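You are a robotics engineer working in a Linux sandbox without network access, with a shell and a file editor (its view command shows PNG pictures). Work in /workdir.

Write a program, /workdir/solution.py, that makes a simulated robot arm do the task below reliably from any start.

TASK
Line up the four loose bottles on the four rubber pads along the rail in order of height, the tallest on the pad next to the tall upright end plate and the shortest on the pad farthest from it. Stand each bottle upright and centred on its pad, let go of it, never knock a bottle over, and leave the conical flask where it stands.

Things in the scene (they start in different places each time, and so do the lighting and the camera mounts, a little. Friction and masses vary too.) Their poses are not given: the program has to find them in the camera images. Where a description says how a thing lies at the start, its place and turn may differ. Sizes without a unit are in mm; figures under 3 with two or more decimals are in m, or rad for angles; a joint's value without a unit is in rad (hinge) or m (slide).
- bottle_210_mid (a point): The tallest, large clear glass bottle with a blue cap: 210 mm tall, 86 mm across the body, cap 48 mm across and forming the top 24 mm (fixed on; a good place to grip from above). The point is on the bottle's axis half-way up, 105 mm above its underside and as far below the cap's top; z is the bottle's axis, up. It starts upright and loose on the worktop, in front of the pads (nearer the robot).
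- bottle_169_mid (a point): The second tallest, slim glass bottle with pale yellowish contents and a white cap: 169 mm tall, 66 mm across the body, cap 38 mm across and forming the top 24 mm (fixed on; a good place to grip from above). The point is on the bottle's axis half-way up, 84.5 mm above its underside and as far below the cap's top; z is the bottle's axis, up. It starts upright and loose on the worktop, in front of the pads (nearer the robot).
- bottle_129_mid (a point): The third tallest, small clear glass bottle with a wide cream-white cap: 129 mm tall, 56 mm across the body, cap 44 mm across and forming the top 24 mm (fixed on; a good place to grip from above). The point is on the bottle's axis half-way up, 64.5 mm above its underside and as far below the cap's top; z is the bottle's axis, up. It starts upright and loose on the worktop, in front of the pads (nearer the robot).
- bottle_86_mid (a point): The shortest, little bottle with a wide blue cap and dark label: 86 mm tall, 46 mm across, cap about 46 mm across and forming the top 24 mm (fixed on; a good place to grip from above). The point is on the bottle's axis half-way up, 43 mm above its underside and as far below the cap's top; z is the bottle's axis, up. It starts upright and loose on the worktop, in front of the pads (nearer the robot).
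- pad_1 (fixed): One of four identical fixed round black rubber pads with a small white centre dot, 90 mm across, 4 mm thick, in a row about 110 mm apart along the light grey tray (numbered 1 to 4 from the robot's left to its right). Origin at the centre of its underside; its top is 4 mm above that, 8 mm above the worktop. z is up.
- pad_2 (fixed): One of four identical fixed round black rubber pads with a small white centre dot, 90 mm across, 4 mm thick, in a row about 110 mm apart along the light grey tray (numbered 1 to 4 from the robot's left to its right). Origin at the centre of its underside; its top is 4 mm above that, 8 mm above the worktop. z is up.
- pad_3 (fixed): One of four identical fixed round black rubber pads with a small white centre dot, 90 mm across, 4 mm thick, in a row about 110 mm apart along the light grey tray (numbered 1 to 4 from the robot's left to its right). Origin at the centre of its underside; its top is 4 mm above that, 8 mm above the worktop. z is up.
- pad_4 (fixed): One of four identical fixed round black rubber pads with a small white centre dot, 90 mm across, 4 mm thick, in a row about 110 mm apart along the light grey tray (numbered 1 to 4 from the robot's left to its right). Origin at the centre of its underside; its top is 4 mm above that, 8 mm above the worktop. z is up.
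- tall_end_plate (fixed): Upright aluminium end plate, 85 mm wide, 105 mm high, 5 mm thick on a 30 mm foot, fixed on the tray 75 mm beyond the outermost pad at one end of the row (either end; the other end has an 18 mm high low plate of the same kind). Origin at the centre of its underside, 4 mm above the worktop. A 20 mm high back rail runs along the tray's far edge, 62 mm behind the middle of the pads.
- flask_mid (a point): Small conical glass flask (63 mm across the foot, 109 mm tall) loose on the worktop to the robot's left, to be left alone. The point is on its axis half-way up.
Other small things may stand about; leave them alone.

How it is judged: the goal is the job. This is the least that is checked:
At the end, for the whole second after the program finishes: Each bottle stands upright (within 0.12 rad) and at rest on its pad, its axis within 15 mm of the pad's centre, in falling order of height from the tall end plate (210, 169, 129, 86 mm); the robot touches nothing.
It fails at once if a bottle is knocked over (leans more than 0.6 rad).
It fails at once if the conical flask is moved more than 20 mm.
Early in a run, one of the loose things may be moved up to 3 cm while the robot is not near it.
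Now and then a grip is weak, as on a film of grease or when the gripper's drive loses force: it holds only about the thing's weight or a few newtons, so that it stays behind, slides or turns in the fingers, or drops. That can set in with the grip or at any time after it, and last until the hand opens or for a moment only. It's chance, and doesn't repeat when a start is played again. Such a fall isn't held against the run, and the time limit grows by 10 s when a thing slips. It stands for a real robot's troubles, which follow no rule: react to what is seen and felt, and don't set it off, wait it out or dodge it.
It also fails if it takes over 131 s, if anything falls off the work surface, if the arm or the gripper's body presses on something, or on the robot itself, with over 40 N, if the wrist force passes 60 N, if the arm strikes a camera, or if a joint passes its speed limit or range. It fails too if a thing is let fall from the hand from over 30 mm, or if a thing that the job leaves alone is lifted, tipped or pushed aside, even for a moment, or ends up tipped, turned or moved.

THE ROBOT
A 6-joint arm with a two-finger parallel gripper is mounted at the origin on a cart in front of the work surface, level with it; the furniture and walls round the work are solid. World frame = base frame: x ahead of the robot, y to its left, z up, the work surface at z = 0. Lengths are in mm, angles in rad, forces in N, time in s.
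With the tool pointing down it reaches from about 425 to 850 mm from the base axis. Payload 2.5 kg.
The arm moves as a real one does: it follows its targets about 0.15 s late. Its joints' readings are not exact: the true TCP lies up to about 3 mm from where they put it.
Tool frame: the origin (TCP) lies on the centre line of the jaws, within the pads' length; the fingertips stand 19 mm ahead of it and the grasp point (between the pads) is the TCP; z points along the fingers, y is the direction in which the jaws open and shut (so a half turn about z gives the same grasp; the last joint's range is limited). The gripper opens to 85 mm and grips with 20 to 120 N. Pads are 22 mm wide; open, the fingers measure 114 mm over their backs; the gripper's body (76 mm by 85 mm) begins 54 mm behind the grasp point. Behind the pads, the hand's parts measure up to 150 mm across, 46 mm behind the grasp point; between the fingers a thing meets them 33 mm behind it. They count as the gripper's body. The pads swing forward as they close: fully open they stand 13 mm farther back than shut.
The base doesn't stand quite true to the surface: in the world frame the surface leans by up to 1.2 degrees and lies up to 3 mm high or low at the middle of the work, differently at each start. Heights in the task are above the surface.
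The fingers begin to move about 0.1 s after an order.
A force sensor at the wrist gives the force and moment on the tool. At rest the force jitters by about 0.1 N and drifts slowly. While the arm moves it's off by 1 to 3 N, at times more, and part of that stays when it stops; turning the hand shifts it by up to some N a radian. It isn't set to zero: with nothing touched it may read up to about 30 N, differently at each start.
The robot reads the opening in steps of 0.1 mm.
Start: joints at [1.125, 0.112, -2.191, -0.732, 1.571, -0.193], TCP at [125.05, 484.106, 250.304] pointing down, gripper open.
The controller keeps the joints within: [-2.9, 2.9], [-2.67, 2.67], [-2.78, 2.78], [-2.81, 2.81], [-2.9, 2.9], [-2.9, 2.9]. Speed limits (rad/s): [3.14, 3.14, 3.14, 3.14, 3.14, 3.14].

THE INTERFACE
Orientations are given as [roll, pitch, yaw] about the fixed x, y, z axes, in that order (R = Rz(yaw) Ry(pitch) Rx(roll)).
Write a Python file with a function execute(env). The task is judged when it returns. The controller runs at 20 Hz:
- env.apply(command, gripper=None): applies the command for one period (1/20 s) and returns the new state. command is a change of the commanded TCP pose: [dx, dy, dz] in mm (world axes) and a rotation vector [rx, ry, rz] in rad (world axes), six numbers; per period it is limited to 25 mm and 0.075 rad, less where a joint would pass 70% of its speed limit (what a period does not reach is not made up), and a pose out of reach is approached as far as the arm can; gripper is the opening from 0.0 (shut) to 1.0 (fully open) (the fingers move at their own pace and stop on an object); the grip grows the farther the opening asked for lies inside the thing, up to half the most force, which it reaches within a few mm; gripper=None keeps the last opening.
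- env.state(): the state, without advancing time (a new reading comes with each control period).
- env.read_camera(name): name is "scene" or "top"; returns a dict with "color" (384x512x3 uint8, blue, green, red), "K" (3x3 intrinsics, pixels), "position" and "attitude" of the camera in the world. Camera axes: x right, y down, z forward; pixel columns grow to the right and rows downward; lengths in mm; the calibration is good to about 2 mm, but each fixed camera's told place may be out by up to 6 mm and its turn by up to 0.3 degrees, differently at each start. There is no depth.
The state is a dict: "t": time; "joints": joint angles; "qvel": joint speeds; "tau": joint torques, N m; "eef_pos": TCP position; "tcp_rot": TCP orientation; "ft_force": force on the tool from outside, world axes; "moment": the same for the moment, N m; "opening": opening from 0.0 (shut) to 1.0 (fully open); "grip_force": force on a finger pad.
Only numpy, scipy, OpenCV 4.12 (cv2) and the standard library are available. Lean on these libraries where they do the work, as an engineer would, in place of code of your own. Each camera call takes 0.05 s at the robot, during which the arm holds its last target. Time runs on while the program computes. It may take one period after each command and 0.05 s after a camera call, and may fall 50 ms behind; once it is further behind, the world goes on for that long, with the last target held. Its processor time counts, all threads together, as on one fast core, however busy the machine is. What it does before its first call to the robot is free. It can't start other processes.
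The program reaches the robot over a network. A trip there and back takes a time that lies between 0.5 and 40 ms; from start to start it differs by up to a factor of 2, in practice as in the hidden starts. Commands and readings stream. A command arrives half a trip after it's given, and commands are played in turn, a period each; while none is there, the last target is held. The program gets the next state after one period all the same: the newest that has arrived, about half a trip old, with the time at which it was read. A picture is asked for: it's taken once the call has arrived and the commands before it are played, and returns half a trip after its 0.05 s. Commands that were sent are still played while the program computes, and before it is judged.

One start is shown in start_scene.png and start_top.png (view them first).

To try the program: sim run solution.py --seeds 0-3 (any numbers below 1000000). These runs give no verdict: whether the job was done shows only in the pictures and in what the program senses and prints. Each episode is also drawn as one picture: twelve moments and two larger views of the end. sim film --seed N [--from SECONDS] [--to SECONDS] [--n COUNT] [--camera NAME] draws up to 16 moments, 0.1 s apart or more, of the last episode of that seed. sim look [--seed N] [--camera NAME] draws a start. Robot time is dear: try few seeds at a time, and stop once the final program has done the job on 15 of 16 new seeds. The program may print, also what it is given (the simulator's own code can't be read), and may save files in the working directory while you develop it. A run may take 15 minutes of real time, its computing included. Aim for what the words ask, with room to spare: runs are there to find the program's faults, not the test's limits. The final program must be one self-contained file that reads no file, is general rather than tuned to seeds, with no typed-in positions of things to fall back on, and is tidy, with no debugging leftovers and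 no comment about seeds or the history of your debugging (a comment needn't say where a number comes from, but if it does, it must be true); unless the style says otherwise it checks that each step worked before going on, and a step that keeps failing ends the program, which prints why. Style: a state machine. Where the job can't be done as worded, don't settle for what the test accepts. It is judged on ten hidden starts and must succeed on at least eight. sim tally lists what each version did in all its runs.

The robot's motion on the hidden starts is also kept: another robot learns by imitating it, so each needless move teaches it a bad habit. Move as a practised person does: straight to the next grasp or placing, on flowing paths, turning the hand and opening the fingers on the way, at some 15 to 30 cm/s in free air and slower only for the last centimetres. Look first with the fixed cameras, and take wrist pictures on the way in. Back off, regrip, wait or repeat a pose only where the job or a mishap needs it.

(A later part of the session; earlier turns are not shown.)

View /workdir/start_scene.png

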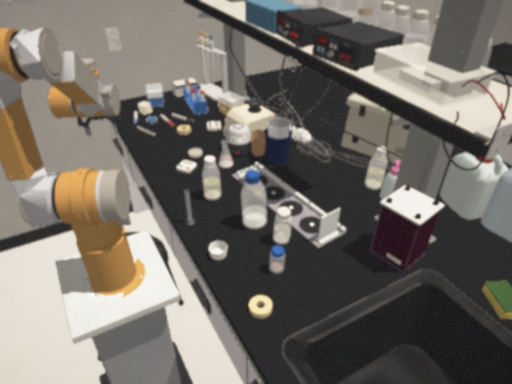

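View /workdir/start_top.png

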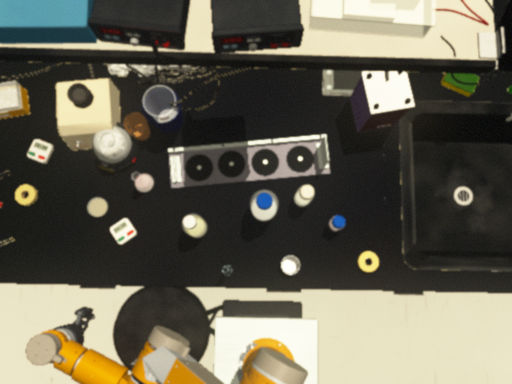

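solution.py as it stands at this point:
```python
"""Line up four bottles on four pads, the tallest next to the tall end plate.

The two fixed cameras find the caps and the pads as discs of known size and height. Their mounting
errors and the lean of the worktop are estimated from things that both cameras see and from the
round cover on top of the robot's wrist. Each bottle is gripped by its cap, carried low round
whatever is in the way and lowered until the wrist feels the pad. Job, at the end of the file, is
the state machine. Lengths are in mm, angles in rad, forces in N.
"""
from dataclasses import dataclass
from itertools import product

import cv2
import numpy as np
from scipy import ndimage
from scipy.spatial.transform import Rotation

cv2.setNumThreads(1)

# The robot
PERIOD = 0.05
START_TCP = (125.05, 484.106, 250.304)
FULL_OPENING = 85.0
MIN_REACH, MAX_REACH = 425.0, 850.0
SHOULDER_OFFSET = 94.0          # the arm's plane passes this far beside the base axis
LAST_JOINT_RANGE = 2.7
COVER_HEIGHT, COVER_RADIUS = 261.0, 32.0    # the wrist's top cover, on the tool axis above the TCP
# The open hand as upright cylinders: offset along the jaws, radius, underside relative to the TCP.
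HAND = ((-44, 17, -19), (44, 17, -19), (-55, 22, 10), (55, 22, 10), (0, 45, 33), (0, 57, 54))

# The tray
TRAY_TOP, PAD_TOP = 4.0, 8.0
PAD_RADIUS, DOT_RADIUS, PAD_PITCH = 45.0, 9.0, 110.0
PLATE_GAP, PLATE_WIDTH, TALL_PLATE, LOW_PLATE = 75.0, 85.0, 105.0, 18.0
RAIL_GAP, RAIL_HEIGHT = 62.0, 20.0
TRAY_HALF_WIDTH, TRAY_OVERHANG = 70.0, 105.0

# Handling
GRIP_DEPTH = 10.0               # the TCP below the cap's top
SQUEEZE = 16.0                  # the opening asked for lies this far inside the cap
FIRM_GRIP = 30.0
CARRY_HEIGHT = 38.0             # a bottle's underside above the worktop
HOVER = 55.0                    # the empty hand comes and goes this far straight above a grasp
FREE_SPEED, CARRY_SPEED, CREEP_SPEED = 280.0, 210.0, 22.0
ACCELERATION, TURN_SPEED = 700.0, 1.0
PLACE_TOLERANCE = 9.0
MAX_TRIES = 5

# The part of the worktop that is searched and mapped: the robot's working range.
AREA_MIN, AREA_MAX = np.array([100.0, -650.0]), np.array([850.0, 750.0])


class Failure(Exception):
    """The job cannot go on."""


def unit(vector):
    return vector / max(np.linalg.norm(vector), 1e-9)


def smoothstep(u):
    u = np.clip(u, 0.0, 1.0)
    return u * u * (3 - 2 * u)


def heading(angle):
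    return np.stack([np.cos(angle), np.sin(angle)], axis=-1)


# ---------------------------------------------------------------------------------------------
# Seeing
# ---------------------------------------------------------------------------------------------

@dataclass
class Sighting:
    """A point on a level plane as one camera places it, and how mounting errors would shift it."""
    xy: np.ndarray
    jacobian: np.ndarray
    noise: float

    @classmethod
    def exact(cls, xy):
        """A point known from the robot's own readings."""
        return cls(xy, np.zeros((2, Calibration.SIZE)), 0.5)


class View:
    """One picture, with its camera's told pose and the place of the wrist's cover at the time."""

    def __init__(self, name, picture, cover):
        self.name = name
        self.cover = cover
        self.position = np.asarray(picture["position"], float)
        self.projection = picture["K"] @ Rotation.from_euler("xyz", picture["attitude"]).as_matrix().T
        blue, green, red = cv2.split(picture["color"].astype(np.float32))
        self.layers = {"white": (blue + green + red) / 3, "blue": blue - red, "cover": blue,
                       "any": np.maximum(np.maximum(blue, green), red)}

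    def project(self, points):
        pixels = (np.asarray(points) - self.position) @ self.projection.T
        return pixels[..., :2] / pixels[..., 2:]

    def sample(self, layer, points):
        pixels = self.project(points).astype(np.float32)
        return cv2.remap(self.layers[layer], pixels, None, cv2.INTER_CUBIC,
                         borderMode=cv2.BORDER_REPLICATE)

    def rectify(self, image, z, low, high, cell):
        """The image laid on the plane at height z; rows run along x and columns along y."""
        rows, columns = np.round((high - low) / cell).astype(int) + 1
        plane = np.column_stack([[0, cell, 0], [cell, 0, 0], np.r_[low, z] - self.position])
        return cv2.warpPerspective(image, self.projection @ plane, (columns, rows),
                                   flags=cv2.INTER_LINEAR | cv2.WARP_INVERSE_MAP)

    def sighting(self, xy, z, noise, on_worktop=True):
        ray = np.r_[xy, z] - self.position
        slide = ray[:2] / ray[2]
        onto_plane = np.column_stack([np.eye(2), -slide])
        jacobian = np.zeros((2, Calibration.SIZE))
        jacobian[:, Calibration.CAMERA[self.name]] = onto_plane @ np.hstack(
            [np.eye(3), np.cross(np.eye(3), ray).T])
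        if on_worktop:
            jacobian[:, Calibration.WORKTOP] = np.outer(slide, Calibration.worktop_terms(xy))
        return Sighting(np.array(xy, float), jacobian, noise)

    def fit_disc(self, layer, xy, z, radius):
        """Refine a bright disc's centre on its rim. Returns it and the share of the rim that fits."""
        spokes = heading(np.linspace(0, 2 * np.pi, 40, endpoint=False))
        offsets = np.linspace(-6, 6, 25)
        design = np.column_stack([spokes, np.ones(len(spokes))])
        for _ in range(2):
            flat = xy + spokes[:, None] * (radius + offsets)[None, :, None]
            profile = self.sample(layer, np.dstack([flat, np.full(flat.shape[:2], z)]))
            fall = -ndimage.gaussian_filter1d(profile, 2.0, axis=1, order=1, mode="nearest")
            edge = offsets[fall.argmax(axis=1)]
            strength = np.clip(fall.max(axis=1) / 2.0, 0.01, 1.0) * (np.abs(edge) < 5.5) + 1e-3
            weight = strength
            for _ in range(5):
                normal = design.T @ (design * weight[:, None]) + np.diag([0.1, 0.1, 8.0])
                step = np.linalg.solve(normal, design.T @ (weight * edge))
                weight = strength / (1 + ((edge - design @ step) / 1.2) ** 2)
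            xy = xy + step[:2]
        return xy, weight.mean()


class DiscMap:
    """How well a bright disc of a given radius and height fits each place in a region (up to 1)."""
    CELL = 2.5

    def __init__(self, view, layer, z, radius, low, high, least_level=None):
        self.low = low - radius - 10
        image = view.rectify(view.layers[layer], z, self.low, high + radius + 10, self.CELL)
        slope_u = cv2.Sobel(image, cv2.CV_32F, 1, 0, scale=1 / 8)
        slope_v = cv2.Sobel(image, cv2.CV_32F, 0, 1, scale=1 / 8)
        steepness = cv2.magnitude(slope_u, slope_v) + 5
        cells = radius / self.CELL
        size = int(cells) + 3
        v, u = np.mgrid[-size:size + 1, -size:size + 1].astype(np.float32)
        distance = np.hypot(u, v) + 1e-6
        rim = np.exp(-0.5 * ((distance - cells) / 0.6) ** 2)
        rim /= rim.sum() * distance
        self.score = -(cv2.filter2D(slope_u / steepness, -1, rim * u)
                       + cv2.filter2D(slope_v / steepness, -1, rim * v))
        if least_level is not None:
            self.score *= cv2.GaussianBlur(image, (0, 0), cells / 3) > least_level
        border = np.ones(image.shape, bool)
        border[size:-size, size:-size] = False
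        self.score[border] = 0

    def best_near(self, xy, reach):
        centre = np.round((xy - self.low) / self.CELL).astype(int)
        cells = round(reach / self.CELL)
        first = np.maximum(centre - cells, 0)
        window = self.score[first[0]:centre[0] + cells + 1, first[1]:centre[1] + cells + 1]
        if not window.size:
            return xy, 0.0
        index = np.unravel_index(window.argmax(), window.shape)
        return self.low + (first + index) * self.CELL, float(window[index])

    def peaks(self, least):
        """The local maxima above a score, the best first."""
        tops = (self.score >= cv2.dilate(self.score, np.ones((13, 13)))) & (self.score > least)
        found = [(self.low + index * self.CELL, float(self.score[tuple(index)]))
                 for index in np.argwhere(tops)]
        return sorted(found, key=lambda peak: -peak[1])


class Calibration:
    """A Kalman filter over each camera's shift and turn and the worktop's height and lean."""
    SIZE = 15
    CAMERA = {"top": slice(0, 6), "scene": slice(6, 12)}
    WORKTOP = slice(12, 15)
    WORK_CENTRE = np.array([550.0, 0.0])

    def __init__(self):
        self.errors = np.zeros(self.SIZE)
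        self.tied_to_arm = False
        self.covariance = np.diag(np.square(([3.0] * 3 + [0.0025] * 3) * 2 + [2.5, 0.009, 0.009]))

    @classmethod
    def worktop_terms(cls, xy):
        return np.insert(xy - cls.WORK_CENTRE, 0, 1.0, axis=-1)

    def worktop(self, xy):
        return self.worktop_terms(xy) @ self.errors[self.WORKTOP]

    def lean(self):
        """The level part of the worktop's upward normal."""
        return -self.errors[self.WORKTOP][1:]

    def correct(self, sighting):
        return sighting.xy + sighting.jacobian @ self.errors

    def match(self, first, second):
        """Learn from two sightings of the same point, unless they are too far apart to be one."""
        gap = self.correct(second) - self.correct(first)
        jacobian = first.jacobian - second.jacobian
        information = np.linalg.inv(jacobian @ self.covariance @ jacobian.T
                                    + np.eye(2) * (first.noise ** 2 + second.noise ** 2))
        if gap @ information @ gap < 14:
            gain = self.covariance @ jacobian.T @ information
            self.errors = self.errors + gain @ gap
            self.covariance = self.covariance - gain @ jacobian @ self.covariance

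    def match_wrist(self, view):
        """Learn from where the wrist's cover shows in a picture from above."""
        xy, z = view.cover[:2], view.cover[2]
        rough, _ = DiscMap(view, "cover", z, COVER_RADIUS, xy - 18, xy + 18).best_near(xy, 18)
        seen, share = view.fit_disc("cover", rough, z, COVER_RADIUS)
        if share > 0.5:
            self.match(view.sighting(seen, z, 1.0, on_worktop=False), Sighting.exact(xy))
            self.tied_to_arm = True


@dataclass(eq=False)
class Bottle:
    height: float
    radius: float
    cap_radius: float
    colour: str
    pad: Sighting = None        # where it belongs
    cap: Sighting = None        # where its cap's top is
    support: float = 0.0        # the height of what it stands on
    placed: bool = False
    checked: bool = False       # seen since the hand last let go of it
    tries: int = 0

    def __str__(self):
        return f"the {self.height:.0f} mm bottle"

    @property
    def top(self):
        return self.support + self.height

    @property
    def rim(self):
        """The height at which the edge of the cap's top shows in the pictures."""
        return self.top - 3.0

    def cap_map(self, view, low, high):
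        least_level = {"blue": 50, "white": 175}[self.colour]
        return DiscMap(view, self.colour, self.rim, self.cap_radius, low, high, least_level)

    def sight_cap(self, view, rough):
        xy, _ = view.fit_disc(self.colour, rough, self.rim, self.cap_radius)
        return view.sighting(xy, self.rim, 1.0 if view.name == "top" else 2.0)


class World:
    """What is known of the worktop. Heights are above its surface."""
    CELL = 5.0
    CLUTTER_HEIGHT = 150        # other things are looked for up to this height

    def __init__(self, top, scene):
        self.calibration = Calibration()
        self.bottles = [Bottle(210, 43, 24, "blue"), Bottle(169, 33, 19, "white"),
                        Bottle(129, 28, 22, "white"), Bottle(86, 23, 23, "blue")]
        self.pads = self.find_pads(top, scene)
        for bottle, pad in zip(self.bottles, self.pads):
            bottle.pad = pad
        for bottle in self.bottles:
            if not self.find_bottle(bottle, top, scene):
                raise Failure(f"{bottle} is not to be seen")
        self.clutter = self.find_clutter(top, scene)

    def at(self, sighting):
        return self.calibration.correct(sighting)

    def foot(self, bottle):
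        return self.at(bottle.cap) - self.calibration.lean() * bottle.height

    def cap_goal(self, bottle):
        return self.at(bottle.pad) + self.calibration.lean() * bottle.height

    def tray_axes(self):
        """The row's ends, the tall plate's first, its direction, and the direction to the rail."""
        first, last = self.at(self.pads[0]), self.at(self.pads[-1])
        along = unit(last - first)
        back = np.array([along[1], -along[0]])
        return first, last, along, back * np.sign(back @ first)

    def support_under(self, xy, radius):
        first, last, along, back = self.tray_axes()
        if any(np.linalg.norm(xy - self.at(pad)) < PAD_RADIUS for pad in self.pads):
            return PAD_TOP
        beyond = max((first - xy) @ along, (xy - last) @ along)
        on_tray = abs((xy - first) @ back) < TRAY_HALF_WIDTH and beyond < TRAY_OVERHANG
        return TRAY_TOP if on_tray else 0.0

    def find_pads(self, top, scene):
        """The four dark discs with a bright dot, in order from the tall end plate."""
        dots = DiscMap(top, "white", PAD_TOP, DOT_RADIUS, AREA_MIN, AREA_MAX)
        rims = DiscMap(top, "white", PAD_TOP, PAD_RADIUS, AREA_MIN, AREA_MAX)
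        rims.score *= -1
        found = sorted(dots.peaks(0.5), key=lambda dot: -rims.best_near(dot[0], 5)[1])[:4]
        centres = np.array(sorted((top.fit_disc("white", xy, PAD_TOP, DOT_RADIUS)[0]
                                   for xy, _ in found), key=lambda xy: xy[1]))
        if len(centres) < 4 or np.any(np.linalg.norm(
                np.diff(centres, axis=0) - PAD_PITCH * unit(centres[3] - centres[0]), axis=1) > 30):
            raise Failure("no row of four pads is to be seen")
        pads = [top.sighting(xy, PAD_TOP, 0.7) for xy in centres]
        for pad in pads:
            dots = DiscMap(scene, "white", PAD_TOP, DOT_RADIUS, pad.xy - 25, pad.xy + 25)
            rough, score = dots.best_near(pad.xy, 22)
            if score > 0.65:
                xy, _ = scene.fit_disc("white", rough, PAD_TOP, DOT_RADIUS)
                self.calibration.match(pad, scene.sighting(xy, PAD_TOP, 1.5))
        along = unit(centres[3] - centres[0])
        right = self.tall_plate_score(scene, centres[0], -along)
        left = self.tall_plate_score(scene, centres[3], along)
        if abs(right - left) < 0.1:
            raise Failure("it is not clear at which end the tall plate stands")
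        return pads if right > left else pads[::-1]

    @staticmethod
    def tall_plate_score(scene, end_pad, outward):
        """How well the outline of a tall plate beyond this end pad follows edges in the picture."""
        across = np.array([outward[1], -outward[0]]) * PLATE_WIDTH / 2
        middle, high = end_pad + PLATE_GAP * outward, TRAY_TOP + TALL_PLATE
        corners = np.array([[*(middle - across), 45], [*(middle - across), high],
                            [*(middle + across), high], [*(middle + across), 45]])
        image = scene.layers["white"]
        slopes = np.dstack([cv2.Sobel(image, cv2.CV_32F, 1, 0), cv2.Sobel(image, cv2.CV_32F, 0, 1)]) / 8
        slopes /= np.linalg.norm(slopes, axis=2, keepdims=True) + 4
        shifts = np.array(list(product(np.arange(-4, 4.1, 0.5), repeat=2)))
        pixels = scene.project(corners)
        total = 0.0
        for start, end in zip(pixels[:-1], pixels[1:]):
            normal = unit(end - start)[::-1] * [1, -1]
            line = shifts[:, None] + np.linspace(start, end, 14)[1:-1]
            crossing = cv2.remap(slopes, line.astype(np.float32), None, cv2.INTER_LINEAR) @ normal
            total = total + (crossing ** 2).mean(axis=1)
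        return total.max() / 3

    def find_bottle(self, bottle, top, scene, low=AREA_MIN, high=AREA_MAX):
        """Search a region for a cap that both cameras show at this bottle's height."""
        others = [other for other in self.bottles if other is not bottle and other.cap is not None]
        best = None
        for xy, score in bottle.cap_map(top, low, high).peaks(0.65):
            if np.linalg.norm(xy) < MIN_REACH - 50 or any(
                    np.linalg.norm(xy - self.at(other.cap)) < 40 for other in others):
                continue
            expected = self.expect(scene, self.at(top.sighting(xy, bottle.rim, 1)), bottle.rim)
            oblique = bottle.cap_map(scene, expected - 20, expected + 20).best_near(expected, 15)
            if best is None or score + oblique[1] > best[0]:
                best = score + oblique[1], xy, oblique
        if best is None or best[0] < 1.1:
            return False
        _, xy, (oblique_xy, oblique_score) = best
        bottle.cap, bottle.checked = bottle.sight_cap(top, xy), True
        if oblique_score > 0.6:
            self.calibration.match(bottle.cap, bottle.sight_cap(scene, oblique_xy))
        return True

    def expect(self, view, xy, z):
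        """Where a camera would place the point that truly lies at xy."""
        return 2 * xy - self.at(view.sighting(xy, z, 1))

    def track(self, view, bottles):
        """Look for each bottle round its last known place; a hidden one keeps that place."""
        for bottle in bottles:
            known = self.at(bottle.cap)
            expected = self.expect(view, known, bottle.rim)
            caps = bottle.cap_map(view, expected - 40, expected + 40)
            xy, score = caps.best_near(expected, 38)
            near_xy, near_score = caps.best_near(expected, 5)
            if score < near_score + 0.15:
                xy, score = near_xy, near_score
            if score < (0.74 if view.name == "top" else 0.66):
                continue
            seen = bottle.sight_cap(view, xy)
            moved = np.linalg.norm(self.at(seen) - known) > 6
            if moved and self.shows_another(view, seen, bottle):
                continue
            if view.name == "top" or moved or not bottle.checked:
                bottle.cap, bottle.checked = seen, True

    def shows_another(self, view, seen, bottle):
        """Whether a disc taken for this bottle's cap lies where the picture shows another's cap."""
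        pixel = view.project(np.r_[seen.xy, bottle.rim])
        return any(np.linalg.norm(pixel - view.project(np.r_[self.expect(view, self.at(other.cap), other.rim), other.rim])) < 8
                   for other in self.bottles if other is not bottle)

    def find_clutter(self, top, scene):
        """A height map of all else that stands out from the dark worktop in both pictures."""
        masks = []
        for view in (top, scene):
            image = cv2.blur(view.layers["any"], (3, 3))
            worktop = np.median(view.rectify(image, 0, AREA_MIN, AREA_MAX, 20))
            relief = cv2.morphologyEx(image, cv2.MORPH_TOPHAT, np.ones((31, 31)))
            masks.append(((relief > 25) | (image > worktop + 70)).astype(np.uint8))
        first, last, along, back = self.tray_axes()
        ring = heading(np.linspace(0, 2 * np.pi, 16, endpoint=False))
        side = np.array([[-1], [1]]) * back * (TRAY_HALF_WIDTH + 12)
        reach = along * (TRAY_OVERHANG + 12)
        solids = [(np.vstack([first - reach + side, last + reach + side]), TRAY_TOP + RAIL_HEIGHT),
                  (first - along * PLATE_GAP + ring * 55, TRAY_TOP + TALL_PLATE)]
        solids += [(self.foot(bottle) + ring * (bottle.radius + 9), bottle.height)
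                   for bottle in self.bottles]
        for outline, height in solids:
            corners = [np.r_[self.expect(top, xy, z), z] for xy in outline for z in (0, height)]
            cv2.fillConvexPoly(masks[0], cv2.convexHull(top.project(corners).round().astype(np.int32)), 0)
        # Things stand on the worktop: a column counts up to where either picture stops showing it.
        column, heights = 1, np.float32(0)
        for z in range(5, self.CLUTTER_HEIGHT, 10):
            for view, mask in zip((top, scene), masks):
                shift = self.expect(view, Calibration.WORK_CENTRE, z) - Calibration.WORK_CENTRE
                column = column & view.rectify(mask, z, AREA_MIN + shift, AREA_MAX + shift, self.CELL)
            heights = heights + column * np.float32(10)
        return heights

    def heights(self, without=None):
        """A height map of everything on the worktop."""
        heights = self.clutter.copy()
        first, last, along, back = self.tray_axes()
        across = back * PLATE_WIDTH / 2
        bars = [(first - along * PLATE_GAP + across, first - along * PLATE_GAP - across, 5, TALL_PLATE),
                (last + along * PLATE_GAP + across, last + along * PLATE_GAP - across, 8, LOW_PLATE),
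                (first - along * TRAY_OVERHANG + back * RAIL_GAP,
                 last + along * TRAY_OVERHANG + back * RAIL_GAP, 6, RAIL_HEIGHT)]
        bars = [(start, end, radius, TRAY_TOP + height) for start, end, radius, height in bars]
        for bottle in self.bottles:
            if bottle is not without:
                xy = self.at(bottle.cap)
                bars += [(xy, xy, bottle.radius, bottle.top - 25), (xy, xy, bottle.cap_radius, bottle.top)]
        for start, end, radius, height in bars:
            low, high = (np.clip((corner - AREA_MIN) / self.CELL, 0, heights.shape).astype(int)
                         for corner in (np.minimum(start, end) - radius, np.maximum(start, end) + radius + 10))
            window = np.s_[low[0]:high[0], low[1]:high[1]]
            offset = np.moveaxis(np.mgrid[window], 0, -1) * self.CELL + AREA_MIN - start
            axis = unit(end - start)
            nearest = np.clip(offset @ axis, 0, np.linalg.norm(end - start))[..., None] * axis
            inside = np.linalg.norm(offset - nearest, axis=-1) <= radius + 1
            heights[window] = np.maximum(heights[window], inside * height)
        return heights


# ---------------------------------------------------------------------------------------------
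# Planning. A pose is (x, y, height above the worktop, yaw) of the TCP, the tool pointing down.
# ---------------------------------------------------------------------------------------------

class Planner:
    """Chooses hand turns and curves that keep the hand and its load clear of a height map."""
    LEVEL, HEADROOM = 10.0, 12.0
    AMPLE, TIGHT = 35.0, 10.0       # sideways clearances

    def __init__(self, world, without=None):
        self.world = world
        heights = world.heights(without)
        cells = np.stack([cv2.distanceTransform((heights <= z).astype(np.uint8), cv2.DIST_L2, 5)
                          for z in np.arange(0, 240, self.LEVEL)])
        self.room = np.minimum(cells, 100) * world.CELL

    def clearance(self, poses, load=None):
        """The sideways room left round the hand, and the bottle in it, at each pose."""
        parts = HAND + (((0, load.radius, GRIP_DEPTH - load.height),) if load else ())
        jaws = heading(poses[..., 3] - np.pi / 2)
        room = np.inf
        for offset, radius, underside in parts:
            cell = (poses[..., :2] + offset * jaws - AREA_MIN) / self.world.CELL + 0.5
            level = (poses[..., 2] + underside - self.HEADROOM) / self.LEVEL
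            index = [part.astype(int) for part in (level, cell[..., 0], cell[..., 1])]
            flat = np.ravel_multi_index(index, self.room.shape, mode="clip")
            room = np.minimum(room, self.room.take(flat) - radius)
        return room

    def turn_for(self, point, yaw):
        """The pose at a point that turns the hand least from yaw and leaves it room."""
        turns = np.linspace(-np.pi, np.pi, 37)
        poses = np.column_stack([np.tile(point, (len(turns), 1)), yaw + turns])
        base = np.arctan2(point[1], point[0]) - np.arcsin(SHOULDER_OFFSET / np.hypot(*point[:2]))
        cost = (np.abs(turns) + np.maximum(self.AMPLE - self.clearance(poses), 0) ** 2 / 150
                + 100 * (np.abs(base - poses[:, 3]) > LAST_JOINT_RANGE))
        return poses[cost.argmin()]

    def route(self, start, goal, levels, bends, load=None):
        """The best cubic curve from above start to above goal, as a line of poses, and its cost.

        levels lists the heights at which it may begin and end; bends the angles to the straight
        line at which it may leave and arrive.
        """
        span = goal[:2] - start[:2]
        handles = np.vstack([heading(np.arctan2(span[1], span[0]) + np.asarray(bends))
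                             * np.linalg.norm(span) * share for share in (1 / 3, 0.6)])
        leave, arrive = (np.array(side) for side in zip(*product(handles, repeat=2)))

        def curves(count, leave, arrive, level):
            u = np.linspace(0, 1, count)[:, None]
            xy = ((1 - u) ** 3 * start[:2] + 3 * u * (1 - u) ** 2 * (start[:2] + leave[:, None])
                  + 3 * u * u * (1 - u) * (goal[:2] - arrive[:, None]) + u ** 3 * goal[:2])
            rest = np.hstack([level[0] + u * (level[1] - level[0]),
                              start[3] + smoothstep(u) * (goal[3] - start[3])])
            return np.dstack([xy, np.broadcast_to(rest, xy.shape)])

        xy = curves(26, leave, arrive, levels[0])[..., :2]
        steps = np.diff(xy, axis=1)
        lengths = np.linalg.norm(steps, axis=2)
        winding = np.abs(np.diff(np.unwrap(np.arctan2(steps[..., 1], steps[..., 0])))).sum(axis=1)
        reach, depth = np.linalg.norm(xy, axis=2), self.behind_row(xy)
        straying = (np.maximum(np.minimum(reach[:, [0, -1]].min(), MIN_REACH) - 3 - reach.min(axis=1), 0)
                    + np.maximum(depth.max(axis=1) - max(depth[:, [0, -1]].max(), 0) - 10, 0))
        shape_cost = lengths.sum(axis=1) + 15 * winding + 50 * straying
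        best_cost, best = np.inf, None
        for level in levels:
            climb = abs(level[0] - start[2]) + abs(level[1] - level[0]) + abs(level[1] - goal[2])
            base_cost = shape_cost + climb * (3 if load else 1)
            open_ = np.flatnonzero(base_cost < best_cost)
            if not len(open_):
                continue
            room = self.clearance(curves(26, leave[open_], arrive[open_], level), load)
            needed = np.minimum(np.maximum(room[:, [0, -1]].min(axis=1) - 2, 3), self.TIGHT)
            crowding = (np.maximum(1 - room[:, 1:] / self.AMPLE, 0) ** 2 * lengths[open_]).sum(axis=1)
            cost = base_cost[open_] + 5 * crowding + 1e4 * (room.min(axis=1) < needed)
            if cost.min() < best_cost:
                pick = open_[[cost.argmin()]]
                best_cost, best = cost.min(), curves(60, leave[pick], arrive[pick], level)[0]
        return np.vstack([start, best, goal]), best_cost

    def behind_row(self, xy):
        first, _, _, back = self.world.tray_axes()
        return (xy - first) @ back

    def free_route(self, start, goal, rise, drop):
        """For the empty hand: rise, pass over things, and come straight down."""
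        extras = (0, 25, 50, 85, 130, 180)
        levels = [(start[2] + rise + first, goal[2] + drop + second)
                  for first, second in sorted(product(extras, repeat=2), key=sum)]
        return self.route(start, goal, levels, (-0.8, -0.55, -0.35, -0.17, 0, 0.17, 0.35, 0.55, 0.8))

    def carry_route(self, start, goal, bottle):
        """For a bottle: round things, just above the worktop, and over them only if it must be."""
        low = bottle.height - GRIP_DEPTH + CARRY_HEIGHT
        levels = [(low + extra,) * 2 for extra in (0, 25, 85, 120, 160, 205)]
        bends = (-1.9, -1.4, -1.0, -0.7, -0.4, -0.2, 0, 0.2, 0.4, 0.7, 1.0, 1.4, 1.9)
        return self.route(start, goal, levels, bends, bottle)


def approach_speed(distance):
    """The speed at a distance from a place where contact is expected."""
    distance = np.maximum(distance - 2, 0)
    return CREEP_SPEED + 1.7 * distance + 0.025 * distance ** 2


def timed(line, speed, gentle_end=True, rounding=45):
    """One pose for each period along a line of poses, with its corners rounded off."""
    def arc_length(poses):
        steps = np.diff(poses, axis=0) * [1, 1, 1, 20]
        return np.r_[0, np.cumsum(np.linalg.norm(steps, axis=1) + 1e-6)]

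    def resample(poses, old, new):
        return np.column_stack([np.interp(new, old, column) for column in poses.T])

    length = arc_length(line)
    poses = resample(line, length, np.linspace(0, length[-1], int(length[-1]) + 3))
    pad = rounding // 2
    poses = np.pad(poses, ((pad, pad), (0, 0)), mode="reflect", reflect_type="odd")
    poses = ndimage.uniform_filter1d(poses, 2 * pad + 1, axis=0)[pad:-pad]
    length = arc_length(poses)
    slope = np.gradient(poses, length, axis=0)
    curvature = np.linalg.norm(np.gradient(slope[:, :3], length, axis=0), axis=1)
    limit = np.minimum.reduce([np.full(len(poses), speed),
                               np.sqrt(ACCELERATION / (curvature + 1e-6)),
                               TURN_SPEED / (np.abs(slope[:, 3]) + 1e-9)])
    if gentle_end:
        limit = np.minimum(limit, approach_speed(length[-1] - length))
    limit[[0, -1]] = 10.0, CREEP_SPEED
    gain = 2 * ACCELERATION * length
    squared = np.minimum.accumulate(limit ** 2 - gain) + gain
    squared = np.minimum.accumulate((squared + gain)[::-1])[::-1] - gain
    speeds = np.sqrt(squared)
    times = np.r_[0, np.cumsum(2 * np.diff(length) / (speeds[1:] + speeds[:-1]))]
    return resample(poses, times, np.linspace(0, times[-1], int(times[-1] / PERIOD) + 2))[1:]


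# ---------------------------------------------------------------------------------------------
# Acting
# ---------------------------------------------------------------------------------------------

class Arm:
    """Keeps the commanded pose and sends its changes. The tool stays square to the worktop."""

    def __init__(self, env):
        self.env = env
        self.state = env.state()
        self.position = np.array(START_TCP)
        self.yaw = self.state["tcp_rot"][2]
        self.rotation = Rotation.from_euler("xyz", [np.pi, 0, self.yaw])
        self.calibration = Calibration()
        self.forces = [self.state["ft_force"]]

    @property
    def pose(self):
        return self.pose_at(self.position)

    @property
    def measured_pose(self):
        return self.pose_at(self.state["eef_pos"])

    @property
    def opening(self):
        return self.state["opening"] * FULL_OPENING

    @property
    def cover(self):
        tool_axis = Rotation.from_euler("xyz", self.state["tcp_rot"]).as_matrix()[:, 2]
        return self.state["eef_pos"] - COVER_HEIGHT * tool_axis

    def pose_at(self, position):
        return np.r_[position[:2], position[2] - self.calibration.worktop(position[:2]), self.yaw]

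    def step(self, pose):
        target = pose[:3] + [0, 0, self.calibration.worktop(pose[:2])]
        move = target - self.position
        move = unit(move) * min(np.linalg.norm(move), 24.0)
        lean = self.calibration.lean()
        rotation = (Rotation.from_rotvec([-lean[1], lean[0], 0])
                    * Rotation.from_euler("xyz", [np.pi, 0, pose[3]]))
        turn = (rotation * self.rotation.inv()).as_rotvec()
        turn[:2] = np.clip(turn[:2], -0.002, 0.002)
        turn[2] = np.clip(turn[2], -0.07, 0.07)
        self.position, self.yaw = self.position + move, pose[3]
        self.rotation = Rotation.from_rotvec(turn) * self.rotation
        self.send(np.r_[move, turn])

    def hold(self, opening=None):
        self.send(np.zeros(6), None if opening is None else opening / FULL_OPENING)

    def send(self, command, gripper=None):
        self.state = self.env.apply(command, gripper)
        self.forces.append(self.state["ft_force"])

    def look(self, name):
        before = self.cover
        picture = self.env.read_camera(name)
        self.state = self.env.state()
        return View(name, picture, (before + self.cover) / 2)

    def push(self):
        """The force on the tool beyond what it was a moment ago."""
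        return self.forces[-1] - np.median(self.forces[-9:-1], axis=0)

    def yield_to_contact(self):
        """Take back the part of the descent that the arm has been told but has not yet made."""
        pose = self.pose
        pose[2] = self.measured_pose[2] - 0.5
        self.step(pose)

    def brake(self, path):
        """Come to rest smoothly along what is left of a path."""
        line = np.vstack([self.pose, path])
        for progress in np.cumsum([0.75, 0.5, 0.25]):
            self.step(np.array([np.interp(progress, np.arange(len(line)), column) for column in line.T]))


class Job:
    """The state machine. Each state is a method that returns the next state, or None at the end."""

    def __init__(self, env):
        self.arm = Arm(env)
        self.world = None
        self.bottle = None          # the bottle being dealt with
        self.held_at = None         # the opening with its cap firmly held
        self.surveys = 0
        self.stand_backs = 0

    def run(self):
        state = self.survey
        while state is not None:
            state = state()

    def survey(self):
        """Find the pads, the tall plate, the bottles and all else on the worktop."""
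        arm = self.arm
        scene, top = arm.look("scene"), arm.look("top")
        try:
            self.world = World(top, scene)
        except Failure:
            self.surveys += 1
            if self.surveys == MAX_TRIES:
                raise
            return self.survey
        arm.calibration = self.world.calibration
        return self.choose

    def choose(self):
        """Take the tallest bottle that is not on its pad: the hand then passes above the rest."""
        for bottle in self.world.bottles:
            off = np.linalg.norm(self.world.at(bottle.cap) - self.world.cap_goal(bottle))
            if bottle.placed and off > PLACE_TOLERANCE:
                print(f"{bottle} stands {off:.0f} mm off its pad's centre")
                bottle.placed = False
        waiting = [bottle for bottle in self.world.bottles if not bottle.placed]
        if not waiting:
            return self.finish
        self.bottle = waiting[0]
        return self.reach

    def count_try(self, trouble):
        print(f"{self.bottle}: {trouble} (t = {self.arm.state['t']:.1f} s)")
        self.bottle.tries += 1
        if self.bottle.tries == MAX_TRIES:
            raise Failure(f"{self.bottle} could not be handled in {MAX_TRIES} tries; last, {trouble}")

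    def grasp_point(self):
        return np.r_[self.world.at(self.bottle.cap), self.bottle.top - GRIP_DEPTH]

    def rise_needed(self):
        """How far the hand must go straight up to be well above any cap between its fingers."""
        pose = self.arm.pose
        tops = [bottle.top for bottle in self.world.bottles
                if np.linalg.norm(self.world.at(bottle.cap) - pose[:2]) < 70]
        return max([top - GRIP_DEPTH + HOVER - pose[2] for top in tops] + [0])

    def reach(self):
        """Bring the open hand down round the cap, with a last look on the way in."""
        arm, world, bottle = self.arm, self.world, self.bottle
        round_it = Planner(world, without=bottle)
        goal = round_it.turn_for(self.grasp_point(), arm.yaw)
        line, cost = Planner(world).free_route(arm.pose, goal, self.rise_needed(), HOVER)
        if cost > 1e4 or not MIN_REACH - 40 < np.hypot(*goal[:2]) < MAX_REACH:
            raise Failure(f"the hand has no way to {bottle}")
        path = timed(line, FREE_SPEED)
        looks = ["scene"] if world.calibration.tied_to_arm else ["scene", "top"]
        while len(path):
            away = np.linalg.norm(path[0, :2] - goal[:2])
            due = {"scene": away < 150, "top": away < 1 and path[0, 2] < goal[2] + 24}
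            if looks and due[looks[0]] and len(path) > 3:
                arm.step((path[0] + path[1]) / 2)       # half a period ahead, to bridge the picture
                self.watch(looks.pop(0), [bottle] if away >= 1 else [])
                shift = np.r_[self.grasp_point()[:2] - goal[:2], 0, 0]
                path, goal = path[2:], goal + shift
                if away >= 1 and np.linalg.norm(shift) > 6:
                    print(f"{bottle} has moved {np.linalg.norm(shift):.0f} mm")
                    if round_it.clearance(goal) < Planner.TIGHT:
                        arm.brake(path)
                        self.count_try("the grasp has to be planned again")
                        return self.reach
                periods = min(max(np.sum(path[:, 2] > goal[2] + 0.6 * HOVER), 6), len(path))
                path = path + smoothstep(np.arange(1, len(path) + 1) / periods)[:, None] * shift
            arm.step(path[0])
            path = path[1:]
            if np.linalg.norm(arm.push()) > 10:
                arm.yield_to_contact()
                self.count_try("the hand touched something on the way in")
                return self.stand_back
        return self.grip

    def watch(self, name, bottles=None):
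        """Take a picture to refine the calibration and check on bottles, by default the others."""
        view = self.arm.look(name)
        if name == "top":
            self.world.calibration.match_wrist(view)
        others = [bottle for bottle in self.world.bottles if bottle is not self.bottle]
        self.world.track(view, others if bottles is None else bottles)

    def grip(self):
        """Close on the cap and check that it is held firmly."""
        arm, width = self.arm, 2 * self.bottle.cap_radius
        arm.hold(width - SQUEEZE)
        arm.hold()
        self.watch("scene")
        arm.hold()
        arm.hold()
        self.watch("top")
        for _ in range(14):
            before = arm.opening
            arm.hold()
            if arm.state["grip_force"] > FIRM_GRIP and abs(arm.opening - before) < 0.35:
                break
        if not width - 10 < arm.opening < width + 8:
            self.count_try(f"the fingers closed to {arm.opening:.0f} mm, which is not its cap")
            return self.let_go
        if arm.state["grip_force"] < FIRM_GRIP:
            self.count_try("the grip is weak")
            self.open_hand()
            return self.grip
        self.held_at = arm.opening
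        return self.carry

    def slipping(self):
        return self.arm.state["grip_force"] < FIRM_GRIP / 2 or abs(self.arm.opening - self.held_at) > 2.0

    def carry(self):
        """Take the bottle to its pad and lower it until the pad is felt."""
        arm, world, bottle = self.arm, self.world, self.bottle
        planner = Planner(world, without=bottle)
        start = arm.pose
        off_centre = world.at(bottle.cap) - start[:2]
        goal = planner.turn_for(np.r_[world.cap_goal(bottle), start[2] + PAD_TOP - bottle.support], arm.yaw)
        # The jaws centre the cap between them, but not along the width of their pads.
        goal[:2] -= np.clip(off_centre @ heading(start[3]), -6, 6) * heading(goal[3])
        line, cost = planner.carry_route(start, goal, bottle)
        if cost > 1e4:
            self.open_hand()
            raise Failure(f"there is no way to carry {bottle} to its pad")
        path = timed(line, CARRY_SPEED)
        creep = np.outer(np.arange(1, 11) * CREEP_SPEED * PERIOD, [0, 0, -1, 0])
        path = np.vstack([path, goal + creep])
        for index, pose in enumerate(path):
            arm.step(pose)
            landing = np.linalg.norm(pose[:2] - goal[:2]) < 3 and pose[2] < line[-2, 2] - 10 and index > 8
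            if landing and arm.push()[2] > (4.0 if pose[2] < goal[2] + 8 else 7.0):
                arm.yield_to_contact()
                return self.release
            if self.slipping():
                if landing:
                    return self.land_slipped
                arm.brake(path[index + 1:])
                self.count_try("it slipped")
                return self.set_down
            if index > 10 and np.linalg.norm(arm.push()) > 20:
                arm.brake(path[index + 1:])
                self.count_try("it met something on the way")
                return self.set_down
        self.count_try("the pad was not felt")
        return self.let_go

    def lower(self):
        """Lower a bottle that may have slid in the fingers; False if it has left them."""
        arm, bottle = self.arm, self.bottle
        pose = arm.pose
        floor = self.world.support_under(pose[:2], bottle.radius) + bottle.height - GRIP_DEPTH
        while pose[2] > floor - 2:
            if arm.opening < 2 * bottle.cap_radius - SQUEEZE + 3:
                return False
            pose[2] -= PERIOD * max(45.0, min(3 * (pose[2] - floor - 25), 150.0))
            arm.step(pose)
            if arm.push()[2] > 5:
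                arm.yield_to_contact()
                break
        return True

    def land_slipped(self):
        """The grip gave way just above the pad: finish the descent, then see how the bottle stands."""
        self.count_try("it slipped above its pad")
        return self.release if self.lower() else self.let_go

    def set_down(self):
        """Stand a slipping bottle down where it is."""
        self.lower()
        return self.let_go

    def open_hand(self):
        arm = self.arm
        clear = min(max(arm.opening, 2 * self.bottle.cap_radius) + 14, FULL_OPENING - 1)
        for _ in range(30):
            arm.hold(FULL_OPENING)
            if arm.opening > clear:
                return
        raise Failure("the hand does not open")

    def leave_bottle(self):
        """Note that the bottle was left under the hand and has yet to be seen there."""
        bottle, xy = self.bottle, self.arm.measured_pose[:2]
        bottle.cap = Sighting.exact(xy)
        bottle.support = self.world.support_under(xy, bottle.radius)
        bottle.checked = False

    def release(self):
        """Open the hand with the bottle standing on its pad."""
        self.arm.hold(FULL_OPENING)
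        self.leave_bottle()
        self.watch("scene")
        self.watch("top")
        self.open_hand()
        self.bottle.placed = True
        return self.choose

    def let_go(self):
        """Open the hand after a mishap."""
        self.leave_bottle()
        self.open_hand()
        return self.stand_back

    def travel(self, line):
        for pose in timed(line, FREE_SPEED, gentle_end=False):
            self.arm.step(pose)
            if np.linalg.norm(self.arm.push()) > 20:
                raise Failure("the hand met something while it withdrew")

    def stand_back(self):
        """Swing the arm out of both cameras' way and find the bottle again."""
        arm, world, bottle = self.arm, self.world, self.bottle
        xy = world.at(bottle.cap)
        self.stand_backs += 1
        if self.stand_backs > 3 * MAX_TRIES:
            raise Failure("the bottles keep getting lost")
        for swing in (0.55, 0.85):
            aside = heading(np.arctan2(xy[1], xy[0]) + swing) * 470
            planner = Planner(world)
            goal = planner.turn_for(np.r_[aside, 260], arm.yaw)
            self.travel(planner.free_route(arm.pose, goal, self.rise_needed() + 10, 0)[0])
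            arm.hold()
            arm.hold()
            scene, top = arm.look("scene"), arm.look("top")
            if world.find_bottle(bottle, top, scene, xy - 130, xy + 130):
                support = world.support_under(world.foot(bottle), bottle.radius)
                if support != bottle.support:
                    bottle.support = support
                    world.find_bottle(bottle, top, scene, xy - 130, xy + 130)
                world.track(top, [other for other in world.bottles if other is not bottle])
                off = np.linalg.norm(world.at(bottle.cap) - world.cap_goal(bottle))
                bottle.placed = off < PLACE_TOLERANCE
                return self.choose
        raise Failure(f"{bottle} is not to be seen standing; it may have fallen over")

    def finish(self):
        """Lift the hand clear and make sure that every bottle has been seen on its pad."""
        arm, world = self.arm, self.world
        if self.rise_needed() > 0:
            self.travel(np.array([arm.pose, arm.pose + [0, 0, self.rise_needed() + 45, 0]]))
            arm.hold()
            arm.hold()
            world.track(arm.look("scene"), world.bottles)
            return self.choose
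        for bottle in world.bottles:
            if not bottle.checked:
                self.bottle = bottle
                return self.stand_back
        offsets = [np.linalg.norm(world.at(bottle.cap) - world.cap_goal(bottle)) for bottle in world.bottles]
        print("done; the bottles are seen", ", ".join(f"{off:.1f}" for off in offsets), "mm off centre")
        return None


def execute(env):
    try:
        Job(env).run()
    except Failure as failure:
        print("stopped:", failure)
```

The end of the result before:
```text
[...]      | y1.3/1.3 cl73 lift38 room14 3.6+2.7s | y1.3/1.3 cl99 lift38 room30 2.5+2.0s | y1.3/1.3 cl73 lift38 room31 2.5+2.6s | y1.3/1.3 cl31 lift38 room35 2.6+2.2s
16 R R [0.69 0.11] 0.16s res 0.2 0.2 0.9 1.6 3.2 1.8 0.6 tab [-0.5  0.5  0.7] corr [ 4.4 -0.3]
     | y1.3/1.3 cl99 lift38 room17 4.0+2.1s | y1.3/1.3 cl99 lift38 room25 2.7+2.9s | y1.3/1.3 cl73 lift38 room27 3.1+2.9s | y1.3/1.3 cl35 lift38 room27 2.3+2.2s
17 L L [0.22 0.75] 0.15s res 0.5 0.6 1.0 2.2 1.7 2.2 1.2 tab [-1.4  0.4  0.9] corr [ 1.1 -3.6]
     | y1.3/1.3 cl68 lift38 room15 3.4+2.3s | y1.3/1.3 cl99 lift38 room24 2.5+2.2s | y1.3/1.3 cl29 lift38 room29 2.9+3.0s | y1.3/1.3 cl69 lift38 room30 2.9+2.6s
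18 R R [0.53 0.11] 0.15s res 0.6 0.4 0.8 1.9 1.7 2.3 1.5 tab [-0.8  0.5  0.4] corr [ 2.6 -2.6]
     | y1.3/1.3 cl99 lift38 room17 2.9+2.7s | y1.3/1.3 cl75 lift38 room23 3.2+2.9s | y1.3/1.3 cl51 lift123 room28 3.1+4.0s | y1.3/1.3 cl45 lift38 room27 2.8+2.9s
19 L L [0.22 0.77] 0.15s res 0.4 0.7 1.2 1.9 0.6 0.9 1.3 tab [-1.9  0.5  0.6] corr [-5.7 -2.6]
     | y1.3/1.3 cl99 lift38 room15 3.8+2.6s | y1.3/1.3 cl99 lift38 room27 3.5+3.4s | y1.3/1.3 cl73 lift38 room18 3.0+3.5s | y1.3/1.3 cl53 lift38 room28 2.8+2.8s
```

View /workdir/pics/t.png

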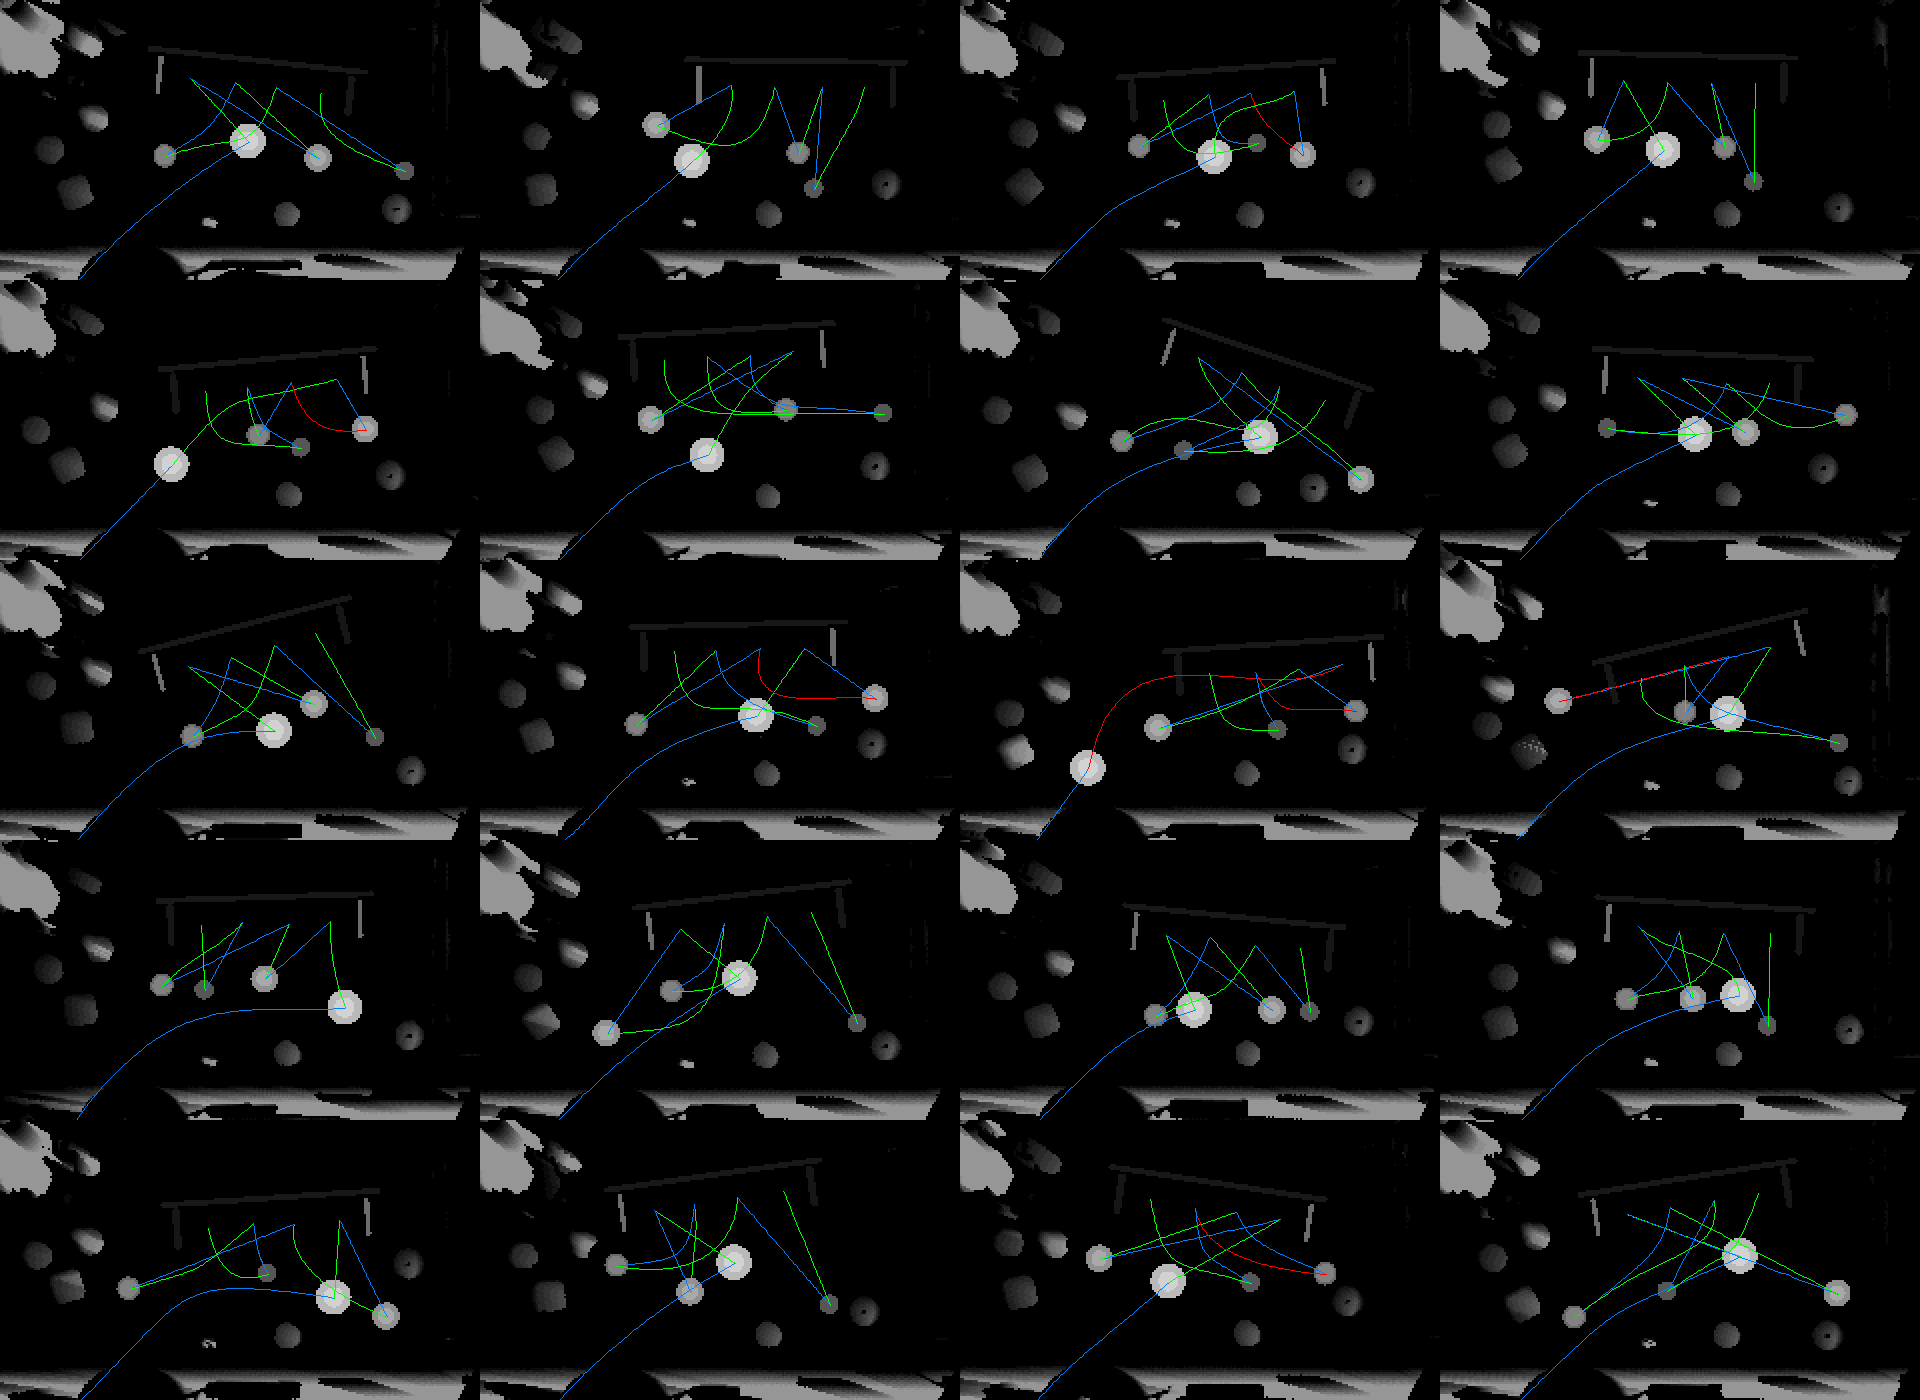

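```bash
cd /workdir; sed -i 's/climb \* (3 if load else 1)/climb * (5 if load else 1)/' solution.py; cat > dev/mk.py <<'E'
import sys
s=open('/workdir/solution.py').read()
s+='''

_execute=execute
HOOK=None
'''+(open(sys.argv[1]).read() if len(sys.argv)>1 else '')+'''
def execute(env):
    import pickle,time,traceback
    L={'steps':[],'pics':[],'states':[],'cal':[]}
    class E:
        def state(s): return env.state()
        def apply(s,c,gripper=None):
            if HOOK: c,gripper=HOOK(job,c,gripper)
            r=env.apply(c,gripper); L['steps'].append((job.arm.position.copy(),gripper,r)); return r
        def read_camera(s,n):
            p=env.read_camera(n); L['pics'].append((n,p,env.state(),job.arm.cover)); return p
    job=Job(E())
    def run():
        st=job.survey
        while st is not None:
            w=job.world
            L['states'].append((job.arm.state['t'],st.__name__,job.bottle and job.bottle.height,w and [(w.at(b.cap).round(1),b.rim,b.checked) for b in w.bottles],w and w.calibration.errors.copy()))
            st=st()
    try: run()
    except Failure as f: print('stopped:',f)
    except Exception: print(traceback.format_exc())
    name='%d'%abs(L['pics'][0][1]['position'].prod())
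    print('log',name[-5:]); pickle.dump(L,open('/workdir/data/run%s.pkl'%name[-5:],'wb'))
'''
open('/workdir/dev/logged.py','w').write(s)
E
python3 dev/mk.py; sim run dev/logged.py --seeds 0-2
```

```text
seed 0: ran (28.84 s, 0.21 s of it while the program computed)
  peaks (forces smoothed over 0.04 s; joint_speed as a share of its limit): {'wrist_N': 15.17, 'joint_speed': 0.35}
  printed:
    done; the bottles are seen 2.2, 1.8, 1.9, 1.4 mm off centre
    log 52882
seed 1: ran (44.14 s, 0.21 s of it while the program computed)
  peaks (forces smoothed over 0.04 s; joint_speed as a share of its limit): {'wrist_N': 22.77, 'joint_speed': 0.32}
  printed:
    the 169 mm bottle: the hand touched something on the way in (t = 7.7 s)
    the 210 mm bottle stands 19 mm off its pad's centre
    the 169 mm bottle: the hand touched something on the way in (t = 13.6 s)
    the 129 mm bottle: it slipped (t = 24.5 s)
    done; the bottles are seen 1.3, 3.3, 3.7, 1.0 mm off centre
    log 21583
seed 2: ran (8.5 s, 0.18 s of it while the program computed)
  peaks (forces smoothed over 0.04 s; joint_speed as a share of its limit): {'wrist_N': 35.31, 'joint_speed': 0.24}
  printed:
    the 169 mm bottle: the hand touched something on the way in (t = 7.1 s)
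    stopped: the hand met something while it withdrew
    log 47139
seed 0 drawn, picture: /workdir/pics/film_25_0.png
seed 1 drawn, picture: /workdir/pics/film_25_1.png
seed 2 drawn, picture: /workdir/pics/film_25_2.png
3 run
```

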